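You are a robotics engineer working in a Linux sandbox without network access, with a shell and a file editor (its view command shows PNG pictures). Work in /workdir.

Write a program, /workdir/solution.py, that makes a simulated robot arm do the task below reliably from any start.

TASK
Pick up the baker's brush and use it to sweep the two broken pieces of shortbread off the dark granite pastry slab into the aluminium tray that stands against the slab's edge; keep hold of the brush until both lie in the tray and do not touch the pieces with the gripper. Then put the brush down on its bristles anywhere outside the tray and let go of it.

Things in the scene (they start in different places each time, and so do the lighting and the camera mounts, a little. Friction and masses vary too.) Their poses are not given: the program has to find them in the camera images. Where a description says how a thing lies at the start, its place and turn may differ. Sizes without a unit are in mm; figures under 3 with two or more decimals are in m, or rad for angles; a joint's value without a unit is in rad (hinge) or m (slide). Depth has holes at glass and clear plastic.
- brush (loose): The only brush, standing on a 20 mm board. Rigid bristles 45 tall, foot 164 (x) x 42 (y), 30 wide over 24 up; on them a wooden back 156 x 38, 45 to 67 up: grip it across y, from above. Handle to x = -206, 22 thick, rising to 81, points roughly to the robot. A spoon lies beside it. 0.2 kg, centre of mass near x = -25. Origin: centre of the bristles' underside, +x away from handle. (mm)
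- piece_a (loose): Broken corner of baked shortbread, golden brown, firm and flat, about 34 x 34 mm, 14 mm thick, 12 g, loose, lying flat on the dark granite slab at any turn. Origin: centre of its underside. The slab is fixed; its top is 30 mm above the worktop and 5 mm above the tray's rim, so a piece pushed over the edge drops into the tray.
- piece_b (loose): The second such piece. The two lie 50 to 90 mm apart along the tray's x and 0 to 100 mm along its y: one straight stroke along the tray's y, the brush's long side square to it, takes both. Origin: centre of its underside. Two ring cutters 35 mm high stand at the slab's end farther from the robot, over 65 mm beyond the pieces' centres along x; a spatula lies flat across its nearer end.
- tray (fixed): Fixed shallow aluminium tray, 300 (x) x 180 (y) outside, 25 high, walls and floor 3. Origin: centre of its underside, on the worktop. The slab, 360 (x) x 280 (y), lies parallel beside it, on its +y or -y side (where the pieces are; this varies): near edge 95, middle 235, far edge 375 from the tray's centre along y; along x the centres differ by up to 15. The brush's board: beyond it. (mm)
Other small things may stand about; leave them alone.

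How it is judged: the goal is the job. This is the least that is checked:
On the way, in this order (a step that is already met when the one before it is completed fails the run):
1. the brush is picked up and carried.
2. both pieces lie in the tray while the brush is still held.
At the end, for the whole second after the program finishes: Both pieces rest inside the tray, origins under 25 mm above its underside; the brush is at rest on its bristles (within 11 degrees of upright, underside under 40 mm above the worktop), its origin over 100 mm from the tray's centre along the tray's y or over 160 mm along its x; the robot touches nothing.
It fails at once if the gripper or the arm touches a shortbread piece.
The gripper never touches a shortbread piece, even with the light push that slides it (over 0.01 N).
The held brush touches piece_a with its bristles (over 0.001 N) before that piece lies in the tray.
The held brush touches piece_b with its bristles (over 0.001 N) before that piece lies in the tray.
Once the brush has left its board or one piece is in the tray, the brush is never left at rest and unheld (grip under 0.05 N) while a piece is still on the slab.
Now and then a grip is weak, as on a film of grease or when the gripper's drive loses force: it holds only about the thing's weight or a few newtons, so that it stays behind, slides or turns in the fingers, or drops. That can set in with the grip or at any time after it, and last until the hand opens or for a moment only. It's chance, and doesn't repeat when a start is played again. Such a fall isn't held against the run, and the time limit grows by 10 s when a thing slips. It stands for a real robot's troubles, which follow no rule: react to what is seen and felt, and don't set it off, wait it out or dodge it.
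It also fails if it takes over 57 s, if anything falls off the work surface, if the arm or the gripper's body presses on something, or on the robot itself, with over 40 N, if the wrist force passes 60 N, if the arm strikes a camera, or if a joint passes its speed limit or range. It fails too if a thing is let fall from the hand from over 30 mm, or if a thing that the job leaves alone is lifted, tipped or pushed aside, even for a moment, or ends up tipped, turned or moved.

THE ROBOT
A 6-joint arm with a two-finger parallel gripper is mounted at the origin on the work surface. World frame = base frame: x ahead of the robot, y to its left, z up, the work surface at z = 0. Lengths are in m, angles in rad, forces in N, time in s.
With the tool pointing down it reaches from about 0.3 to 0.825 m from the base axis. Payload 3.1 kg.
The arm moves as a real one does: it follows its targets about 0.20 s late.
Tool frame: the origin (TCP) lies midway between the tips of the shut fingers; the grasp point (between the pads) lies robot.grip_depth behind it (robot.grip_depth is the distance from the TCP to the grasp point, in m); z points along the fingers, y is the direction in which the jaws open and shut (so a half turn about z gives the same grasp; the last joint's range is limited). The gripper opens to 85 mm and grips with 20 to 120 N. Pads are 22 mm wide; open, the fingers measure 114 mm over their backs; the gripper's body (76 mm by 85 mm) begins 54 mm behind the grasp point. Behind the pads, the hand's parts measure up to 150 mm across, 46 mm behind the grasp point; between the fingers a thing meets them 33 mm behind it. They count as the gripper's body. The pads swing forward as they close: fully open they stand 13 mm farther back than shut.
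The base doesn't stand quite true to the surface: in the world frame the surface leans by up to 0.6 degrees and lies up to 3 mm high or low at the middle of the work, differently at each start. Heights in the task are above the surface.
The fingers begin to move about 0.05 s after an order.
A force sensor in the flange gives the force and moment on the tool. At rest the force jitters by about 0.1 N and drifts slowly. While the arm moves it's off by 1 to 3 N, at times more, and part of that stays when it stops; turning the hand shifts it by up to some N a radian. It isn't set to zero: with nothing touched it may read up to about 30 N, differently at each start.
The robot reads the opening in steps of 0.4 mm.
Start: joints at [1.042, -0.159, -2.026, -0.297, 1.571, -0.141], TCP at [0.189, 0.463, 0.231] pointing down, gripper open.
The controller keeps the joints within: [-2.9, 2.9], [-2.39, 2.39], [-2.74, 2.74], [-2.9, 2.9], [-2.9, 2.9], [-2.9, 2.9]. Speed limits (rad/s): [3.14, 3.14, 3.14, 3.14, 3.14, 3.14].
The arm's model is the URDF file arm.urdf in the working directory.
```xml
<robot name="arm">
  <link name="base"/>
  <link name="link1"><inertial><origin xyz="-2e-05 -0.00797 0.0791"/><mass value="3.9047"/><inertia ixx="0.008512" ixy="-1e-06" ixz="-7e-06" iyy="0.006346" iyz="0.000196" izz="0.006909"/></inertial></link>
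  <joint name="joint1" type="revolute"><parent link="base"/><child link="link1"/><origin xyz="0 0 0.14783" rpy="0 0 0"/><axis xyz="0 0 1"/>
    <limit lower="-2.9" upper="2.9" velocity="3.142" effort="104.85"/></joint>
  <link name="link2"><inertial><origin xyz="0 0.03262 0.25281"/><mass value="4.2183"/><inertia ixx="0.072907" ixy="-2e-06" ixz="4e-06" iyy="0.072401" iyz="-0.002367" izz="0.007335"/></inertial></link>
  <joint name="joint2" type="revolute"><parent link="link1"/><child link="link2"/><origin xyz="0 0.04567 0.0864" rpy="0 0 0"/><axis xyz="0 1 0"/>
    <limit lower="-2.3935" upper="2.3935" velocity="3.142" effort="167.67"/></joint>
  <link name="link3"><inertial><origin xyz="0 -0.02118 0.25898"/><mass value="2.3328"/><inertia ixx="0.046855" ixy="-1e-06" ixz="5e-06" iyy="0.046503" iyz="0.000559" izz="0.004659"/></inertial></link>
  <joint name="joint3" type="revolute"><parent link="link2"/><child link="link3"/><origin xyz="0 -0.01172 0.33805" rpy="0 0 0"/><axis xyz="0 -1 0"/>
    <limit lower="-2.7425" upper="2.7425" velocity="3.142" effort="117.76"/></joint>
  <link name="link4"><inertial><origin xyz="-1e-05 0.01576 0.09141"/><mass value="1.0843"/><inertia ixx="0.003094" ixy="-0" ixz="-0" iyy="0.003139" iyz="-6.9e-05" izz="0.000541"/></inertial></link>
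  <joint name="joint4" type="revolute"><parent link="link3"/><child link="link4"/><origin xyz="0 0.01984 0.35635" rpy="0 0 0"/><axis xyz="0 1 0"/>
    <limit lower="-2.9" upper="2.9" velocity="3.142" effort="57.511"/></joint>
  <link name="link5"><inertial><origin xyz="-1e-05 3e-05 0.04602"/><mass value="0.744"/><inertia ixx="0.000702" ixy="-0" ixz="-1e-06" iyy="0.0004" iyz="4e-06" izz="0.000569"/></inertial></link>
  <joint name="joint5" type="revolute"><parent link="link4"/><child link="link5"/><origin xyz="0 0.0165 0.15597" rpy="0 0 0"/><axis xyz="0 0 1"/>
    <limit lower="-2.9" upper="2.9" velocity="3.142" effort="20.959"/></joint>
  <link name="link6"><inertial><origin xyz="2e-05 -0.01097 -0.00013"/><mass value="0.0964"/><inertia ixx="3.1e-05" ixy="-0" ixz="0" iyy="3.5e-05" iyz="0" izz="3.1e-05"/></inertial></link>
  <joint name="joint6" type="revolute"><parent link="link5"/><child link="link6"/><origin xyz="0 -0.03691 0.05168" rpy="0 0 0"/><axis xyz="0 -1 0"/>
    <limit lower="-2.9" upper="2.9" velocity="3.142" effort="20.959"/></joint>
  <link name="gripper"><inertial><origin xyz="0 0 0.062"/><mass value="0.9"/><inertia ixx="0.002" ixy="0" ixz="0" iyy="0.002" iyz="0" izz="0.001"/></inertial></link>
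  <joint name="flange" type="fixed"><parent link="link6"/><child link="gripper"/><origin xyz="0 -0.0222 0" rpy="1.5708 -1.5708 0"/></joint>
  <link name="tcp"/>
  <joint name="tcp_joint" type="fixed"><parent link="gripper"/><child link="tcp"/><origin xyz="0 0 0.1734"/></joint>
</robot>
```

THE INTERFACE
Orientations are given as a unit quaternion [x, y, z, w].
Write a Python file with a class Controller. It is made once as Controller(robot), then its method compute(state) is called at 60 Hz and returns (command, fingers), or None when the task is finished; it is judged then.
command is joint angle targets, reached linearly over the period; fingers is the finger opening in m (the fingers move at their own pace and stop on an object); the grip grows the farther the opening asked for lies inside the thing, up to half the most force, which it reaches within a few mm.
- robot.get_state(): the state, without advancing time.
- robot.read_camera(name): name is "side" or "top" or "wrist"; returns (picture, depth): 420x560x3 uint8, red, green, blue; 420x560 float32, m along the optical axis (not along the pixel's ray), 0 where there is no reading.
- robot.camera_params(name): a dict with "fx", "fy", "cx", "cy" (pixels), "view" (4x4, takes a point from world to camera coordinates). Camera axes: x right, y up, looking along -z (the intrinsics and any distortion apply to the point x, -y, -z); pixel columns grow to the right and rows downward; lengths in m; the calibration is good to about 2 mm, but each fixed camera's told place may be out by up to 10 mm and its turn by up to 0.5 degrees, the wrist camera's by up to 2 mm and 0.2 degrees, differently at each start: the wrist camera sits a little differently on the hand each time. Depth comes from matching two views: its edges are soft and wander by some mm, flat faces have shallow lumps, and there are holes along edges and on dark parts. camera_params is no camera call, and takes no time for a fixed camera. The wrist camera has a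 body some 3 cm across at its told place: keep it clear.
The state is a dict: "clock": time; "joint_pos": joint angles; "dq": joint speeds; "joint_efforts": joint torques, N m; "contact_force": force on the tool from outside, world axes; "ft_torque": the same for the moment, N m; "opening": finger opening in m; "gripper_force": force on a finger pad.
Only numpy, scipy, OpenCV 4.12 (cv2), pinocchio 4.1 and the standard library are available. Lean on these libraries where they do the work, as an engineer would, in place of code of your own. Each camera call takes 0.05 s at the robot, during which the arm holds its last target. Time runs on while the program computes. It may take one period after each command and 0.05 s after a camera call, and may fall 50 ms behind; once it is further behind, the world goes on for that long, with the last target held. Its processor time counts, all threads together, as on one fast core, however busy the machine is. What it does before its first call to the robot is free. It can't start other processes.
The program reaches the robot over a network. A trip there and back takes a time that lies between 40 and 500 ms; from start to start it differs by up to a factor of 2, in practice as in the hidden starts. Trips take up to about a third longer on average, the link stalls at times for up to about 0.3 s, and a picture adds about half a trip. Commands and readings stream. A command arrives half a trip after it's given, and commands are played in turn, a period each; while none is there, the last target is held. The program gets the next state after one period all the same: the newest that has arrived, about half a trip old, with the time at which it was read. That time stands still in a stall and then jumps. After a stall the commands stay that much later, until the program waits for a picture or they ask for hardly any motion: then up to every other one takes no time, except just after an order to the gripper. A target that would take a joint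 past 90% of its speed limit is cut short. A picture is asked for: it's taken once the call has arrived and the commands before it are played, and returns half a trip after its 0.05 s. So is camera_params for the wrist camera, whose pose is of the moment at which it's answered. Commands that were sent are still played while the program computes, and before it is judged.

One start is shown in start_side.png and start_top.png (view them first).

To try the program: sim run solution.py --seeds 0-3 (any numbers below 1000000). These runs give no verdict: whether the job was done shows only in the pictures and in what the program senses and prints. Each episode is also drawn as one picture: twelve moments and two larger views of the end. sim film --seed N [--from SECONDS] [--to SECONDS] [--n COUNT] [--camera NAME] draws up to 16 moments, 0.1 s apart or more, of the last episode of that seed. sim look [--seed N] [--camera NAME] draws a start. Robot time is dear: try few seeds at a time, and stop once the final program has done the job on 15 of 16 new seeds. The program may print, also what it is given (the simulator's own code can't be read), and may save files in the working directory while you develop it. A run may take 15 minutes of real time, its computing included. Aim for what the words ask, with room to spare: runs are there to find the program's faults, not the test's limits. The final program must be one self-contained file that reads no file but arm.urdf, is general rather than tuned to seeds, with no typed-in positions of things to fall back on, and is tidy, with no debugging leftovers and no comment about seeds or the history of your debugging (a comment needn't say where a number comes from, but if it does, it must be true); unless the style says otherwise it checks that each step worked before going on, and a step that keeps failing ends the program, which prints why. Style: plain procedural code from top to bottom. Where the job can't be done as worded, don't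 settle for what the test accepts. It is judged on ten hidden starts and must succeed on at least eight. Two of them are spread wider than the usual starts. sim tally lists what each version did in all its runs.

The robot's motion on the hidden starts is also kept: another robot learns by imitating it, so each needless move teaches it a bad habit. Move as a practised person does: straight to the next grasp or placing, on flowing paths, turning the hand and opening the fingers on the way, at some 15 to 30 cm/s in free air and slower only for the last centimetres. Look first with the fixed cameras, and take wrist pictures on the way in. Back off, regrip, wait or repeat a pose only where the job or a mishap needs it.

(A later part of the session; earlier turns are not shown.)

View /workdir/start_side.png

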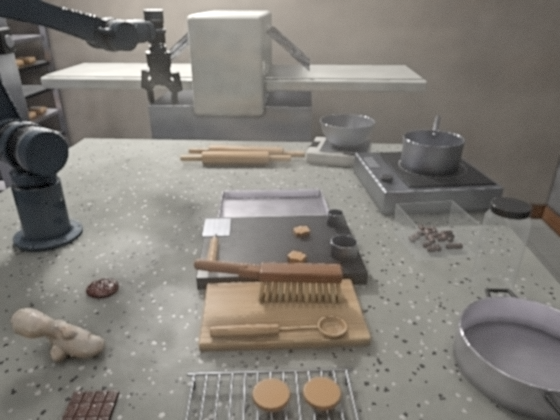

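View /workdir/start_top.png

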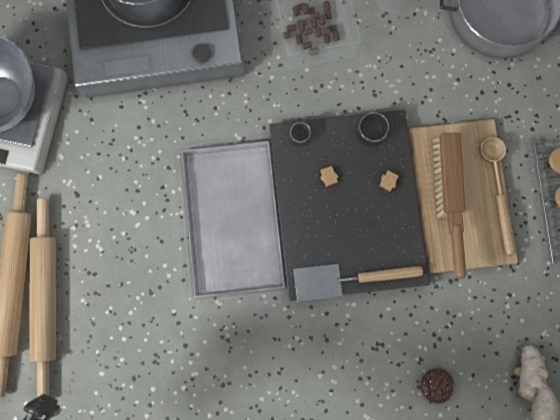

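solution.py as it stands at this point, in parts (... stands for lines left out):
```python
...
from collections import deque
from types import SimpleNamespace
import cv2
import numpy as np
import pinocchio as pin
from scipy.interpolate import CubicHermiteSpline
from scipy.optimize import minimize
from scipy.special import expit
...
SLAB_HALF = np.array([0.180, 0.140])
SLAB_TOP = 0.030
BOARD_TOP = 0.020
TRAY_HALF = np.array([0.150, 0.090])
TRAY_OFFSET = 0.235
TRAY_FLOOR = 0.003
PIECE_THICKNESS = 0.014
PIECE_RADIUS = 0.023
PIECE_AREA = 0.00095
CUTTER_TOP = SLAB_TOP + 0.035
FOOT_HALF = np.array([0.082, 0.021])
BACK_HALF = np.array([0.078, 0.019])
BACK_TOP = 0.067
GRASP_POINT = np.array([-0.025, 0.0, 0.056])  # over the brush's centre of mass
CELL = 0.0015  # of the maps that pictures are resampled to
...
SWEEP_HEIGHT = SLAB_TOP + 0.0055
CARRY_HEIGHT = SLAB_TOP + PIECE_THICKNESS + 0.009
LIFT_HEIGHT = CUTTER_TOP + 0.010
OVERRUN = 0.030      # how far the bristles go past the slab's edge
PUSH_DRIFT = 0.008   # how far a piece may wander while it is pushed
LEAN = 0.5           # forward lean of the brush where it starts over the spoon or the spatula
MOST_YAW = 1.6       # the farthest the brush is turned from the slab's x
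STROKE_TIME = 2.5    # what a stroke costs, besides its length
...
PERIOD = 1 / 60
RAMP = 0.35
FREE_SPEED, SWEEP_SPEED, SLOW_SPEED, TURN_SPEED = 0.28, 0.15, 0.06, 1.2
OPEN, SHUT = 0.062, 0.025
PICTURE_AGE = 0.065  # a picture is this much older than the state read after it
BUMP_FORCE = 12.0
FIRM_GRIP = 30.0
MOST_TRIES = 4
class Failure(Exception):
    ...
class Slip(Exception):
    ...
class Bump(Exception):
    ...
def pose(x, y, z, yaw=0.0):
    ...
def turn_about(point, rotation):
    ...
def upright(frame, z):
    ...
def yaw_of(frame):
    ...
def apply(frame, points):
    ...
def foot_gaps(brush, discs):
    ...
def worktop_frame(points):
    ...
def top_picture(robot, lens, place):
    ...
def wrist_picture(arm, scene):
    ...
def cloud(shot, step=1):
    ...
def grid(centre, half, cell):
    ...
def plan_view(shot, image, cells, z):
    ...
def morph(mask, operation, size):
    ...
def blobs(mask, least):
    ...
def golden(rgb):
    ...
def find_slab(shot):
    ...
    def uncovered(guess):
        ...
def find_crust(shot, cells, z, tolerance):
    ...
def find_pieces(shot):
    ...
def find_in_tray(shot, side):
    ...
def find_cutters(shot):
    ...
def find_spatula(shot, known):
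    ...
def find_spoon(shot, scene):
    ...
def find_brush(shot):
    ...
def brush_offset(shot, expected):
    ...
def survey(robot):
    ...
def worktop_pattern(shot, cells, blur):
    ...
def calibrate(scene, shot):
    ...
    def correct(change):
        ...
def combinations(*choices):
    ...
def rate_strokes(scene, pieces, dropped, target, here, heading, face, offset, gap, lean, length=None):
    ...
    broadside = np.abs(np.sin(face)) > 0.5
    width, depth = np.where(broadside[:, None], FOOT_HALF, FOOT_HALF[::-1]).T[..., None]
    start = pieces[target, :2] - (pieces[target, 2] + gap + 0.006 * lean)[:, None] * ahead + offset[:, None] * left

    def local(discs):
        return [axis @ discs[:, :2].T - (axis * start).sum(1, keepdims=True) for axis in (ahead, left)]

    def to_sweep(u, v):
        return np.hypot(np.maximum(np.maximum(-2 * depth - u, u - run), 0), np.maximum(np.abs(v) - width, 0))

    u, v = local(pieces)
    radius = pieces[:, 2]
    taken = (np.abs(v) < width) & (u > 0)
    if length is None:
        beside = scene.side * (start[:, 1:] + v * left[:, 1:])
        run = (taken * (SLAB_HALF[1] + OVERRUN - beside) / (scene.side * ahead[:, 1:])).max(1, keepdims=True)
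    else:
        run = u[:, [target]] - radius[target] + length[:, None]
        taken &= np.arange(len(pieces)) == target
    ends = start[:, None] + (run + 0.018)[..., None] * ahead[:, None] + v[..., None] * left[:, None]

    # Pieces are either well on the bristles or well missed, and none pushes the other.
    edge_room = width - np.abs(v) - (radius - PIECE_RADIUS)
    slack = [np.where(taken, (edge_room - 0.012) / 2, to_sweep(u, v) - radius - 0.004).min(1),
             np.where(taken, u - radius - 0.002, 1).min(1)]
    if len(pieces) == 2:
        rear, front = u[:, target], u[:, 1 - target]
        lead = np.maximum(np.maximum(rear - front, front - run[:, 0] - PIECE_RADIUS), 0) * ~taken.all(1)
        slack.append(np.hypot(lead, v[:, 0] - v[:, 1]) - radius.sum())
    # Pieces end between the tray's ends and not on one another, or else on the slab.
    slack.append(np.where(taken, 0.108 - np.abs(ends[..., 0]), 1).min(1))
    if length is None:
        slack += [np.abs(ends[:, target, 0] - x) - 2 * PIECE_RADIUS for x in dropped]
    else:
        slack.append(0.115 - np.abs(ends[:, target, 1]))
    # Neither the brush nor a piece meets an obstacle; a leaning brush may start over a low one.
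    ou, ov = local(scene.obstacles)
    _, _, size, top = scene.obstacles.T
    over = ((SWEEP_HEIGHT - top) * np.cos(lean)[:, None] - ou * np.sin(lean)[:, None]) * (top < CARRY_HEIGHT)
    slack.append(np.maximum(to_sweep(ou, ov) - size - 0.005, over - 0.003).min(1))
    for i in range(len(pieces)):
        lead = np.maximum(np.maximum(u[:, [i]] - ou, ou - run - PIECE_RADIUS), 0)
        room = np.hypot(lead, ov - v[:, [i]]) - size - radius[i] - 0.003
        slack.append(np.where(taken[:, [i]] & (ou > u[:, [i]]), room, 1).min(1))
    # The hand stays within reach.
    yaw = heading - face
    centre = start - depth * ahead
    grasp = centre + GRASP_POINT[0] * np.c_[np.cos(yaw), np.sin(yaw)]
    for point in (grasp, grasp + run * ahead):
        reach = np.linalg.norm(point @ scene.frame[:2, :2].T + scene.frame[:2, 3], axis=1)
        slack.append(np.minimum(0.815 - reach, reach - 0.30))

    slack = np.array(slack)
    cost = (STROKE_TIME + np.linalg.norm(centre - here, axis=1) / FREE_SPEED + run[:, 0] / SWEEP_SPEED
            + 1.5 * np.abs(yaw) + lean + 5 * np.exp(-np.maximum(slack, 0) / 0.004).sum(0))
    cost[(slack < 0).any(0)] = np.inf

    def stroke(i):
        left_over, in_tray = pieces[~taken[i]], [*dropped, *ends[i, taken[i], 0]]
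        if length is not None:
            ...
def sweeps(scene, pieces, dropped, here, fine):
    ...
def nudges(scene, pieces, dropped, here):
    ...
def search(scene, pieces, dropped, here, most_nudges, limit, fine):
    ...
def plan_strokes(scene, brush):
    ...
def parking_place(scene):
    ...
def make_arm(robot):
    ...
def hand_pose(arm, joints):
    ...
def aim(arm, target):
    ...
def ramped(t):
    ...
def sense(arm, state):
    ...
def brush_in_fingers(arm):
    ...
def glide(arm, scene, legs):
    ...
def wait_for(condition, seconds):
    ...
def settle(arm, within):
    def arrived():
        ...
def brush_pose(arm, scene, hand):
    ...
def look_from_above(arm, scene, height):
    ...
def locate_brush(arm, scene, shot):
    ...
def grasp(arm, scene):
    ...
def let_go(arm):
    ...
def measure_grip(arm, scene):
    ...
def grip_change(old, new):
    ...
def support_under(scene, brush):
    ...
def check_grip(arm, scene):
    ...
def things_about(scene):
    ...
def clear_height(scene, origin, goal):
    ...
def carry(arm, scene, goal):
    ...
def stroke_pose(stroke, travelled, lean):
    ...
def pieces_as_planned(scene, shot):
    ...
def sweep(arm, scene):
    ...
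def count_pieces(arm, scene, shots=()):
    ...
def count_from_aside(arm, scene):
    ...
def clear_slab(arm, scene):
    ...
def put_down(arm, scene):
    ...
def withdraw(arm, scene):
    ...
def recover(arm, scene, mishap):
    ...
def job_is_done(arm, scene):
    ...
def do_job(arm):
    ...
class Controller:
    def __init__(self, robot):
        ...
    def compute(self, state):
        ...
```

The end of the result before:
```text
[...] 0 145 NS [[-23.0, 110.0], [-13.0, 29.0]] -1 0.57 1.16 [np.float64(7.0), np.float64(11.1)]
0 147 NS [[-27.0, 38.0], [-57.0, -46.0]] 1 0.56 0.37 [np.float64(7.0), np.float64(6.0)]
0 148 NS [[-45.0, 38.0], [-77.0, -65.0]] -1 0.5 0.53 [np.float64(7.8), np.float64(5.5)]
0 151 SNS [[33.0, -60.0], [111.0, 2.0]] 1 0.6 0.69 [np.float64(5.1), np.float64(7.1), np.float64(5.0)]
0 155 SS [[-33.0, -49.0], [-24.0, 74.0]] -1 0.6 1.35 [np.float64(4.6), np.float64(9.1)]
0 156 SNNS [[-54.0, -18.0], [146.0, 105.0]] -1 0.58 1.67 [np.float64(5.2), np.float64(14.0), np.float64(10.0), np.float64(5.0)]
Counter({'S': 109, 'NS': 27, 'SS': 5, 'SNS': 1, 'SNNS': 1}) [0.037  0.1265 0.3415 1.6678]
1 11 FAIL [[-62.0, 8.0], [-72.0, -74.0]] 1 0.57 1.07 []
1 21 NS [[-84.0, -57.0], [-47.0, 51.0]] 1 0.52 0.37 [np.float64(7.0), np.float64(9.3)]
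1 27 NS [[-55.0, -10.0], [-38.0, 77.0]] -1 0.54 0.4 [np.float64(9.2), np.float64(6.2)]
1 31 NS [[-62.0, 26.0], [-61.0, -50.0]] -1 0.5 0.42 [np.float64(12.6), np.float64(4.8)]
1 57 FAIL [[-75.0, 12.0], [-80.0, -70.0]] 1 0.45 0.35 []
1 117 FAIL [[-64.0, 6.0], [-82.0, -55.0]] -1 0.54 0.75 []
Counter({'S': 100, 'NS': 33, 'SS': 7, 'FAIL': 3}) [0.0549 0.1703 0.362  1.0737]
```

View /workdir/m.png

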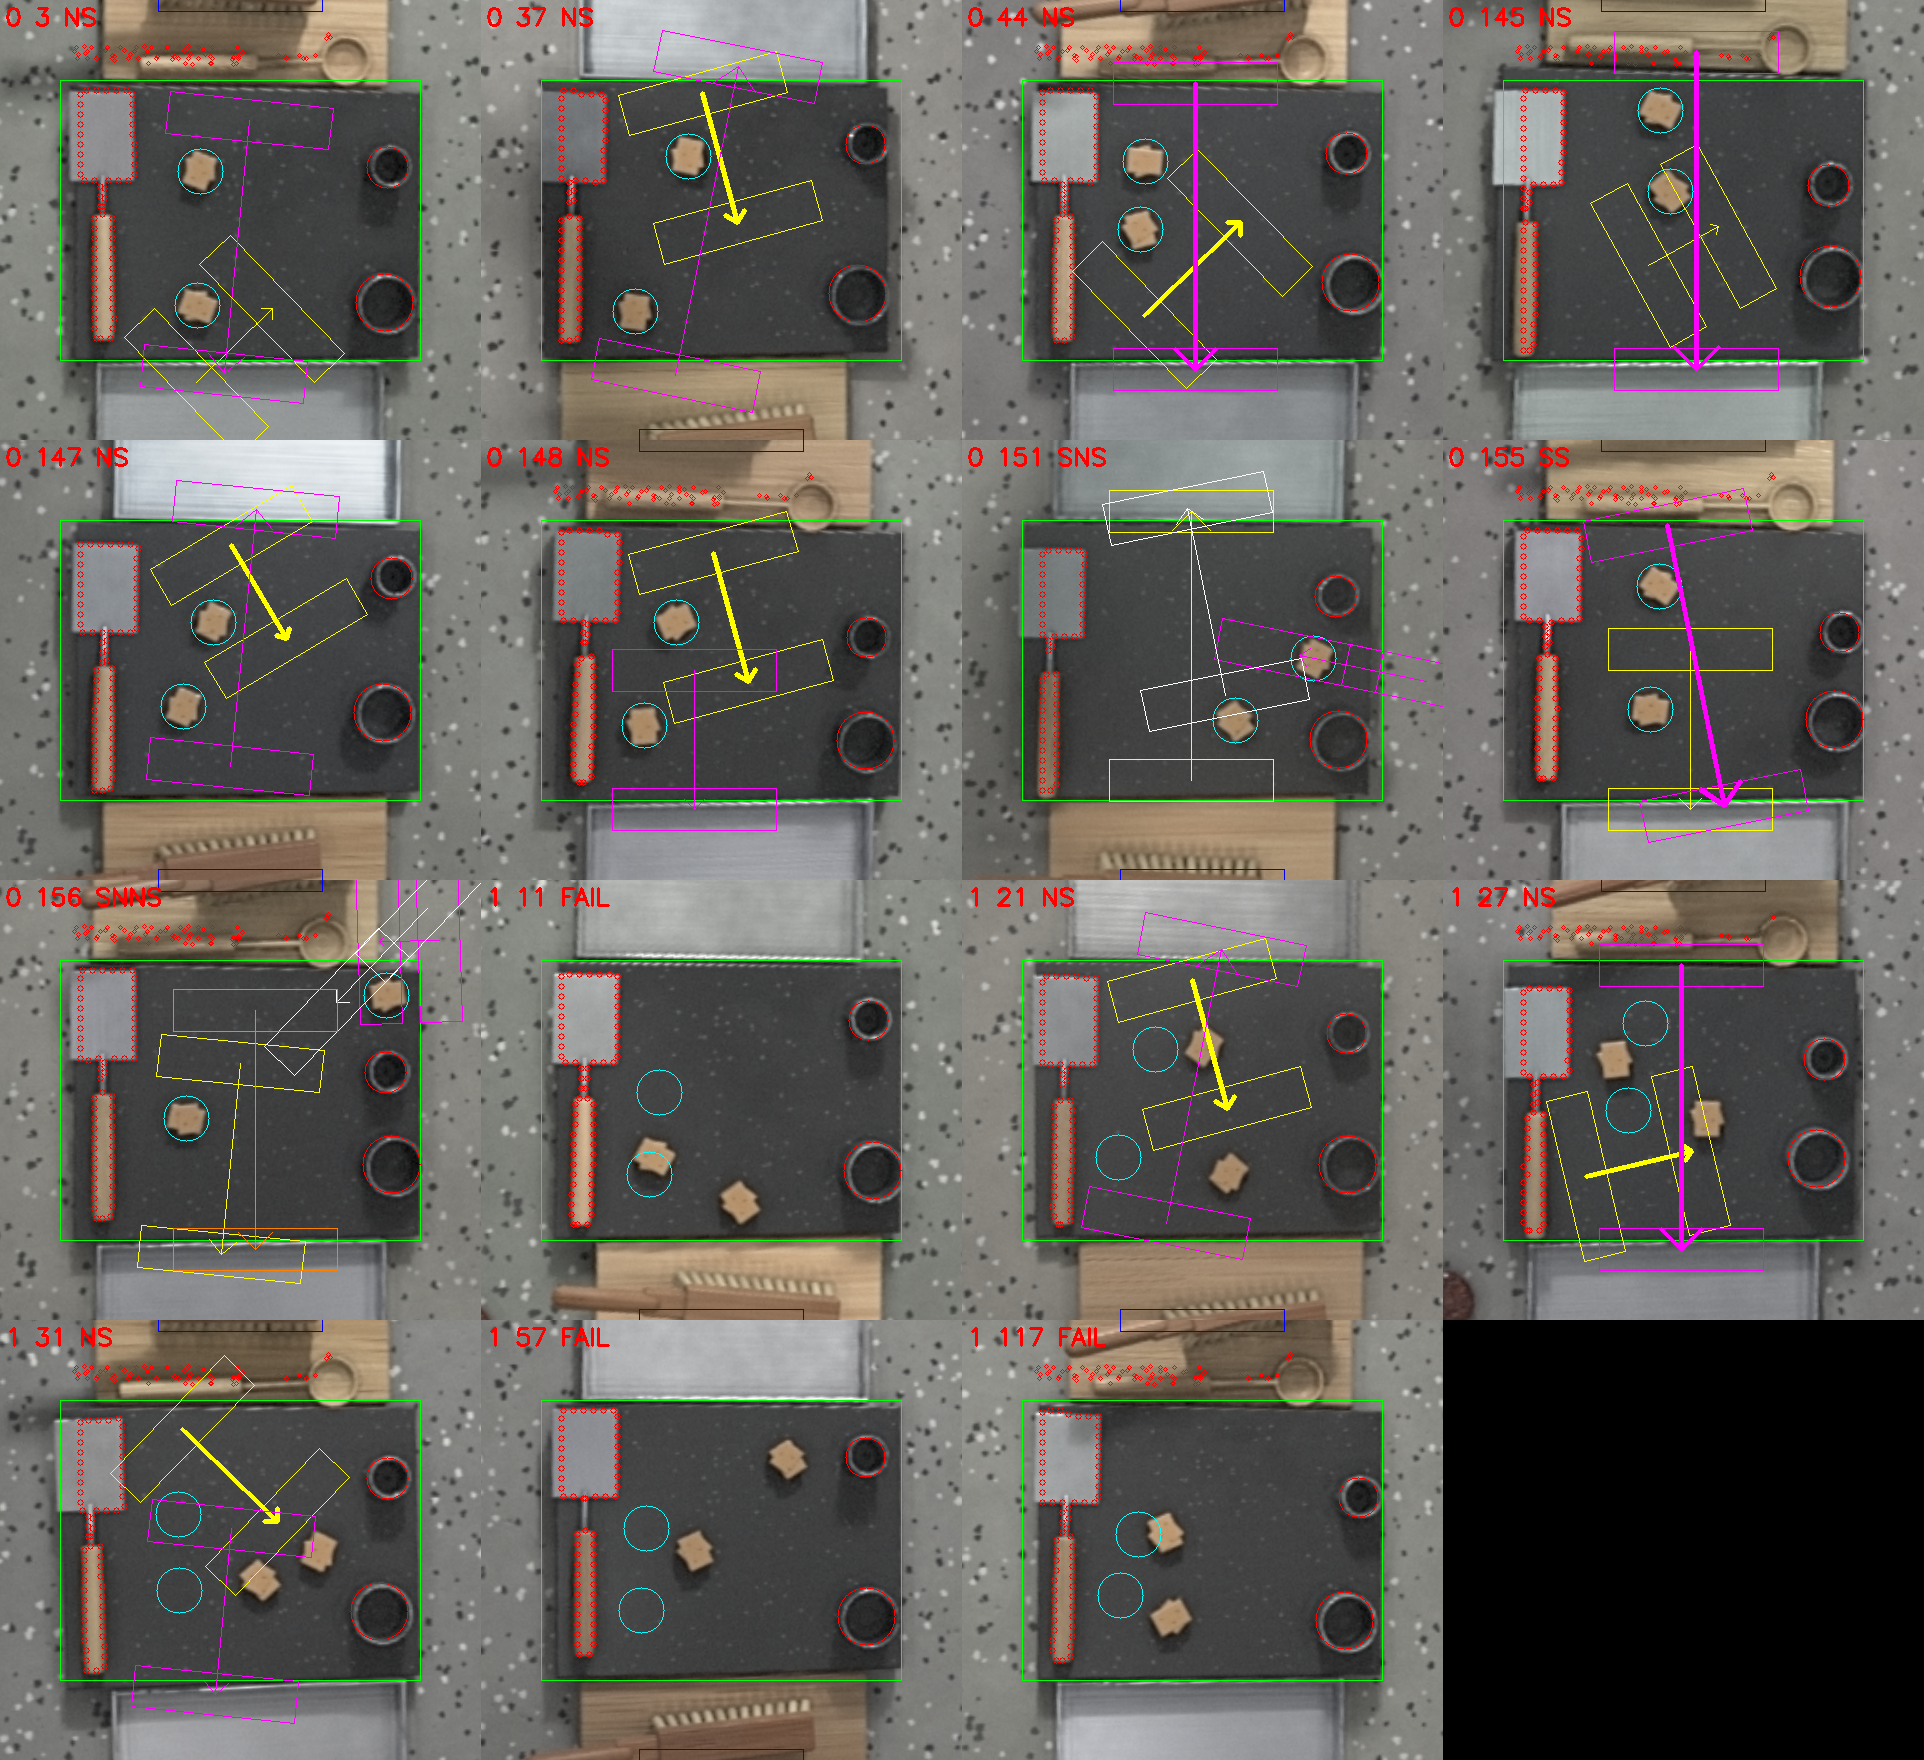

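```bash
cd /workdir; python3 - <<'E'
s=open('solution.py').read()
def rep(a,b):
    global s
    assert s.count(a)==1,a
    s=s.replace(a,b)
rep("            + 1.5 * np.abs(yaw) + lean + 5 *","            + 1.5 * np.abs(yaw) + 3 * lean + (1 - scene.side * ahead[:, 1]) / 2\n            + 5 *")
rep('''    def to_sweep(u, v):
        return np.hypot(np.maximum(np.maximum(-2 * depth - u, u - run), 0), np.maximum(np.abs(v) - width, 0))
''','''    def to_sweep(u, v):
        front = run + 0.06 * lean[:, None]  # a leaning hand reaches ahead of the bristles
        return np.hypot(np.maximum(np.maximum(-2 * depth - u, u - front), 0), np.maximum(np.abs(v) - width, 0))
''')
open('solution.py','w').write(s)
E
cat solution.py footer.py > dev.py; for s in 158 44 145 156; do sim run dev.py --seeds $s | grep -v -e '^1 run' -e printed:; done; python3 clr.py 7 8 9 10
```

View /workdir/m.png

```text
seed 158: ran (13.47 s, 0.08 s of it while the program computed)
  peaks (forces smoothed over 0.04 s; joint_speed as a share of its limit): {'wrist_N': 4.73, 'joint_speed': 0.28}
    plan [[-79.0, -86.0], [-8.0, -36.0]] side 1.0 ['c5.7 yaw-0.15 lean0.0 run0.308 left0']
    Both pieces lie in the tray and the brush is put down.
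    /workdir/logs/l7.pkl
seed 158 drawn, picture: /workdir/pics/film_16_158.png
seed 44: ran (6.94 s, 2.14 s of it while the program computed)
  peaks (forces smoothed over 0.04 s; joint_speed as a share of its limit): {'wrist_N': 6.68, 'joint_speed': 0.23}
    Stopped: no stroke reaches the pieces without disturbing something else.
    /workdir/logs/l8.pkl
seed 44 drawn, picture: /workdir/pics/film_17_44.png
seed 145: ran (18.56 s, 0.81 s of it while the program computed)
  peaks (forces smoothed over 0.04 s; joint_speed as a share of its limit): {'wrist_N': 5.68, 'joint_speed': 0.33}
    plan [[-30.0, 103.0], [-18.0, 24.0]] side -1.0 ['c8.0 yaw-1.07 lean0.0 run0.080 left2', 'c10.3 yaw0.00 lean0.5 run0.310 left0']
    grip moved 4.725 0.0015
    plan [[-30.0, 103.0], [39.0, 84.0]] side -1.0 ['c8.5 yaw0.05 lean0.5 run0.310 left0']
    plan [[-30.0, 103.0], [37.0, 76.0]] side -1.0 ['c8.4 yaw0.05 lean0.5 run0.309 left0']
    Both pieces lie in the tray and the brush is put down.
    /workdir/logs/l9.pkl
seed 145 drawn, picture: /workdir/pics/film_18_145.png
seed 156: ran (18.77 s, 2.05 s of it while the program computed)
  peaks (forces smoothed over 0.04 s; joint_speed as a share of its limit): {'wrist_N': 49.32, 'joint_speed': 0.41}
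    plan [[139.0, 114.0], [-69.0, -14.0]] side -1.0 ['c7.7 yaw0.50 lean0 run0.130 left2', 'c7.7 yaw-0.10 lean0.5 run0.285 left0']
    grip moved 5.1667 0.0017
    grip moved 6.5083 0.0091
    grip moved 6.6333 0.0167
    At 6.7 s the hand met something.
    At 7.3 s the hand met something.
    grip moved 8.2833 0.0052
    plan [[139.0, 114.0], [-68.0, -14.0]] side -1.0 ['c7.8 yaw0.50 lean0 run0.130 left2', 'c7.7 yaw-0.10 lean0.5 run0.285 left0']
    grip moved 12.1583 0.0067
    grip moved 12.2667 0.0127
    At 12.3 s the hand met something.
    At 13.1 s the hand met something.
    grip moved 14.05 0.0084
    plan [[139.0, 114.0], [-69.0, -15.0]] side -1.0 ['c7.8 yaw0.50 lean0 run0.130 left2', 'c7.7 yaw-0.10 lean0.5 run0.285 left0']
    grip moved 17.375 0.0018
    At 17.4 s the hand met something.
    Stopped: too many mishaps.
    /workdir/logs/l10.pkl
seed 156 drawn, picture: /workdir/pics/film_19_156.png
7 {'cut': np.float64(36.9), 'spat': np.float64(16.2), 'spoon': np.float64(20.2)} gap min/med 2.3 5.4 release z 2.0 F 4.4 min grip 63
Traceback (most recent call last):
  File "/workdir/clr.py", line 20, in <module>
    print(n,{k:round(v*1e3,1) for k,v in best.items()},'gap min/med %.1f %.1f'%(zs.min()*1e3,np.median(lo)*1e3),'release z %.1f'%(B[-1][1][2,3]*1e3-30),'F %.1f'%np.linalg.norm(mf(F,(5,1))-F[0],axis=1).max(),'min grip %.0f'%min(b[3] for b in B))
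                                                                                                                                  ~^^^^
IndexError: list index out of range
```

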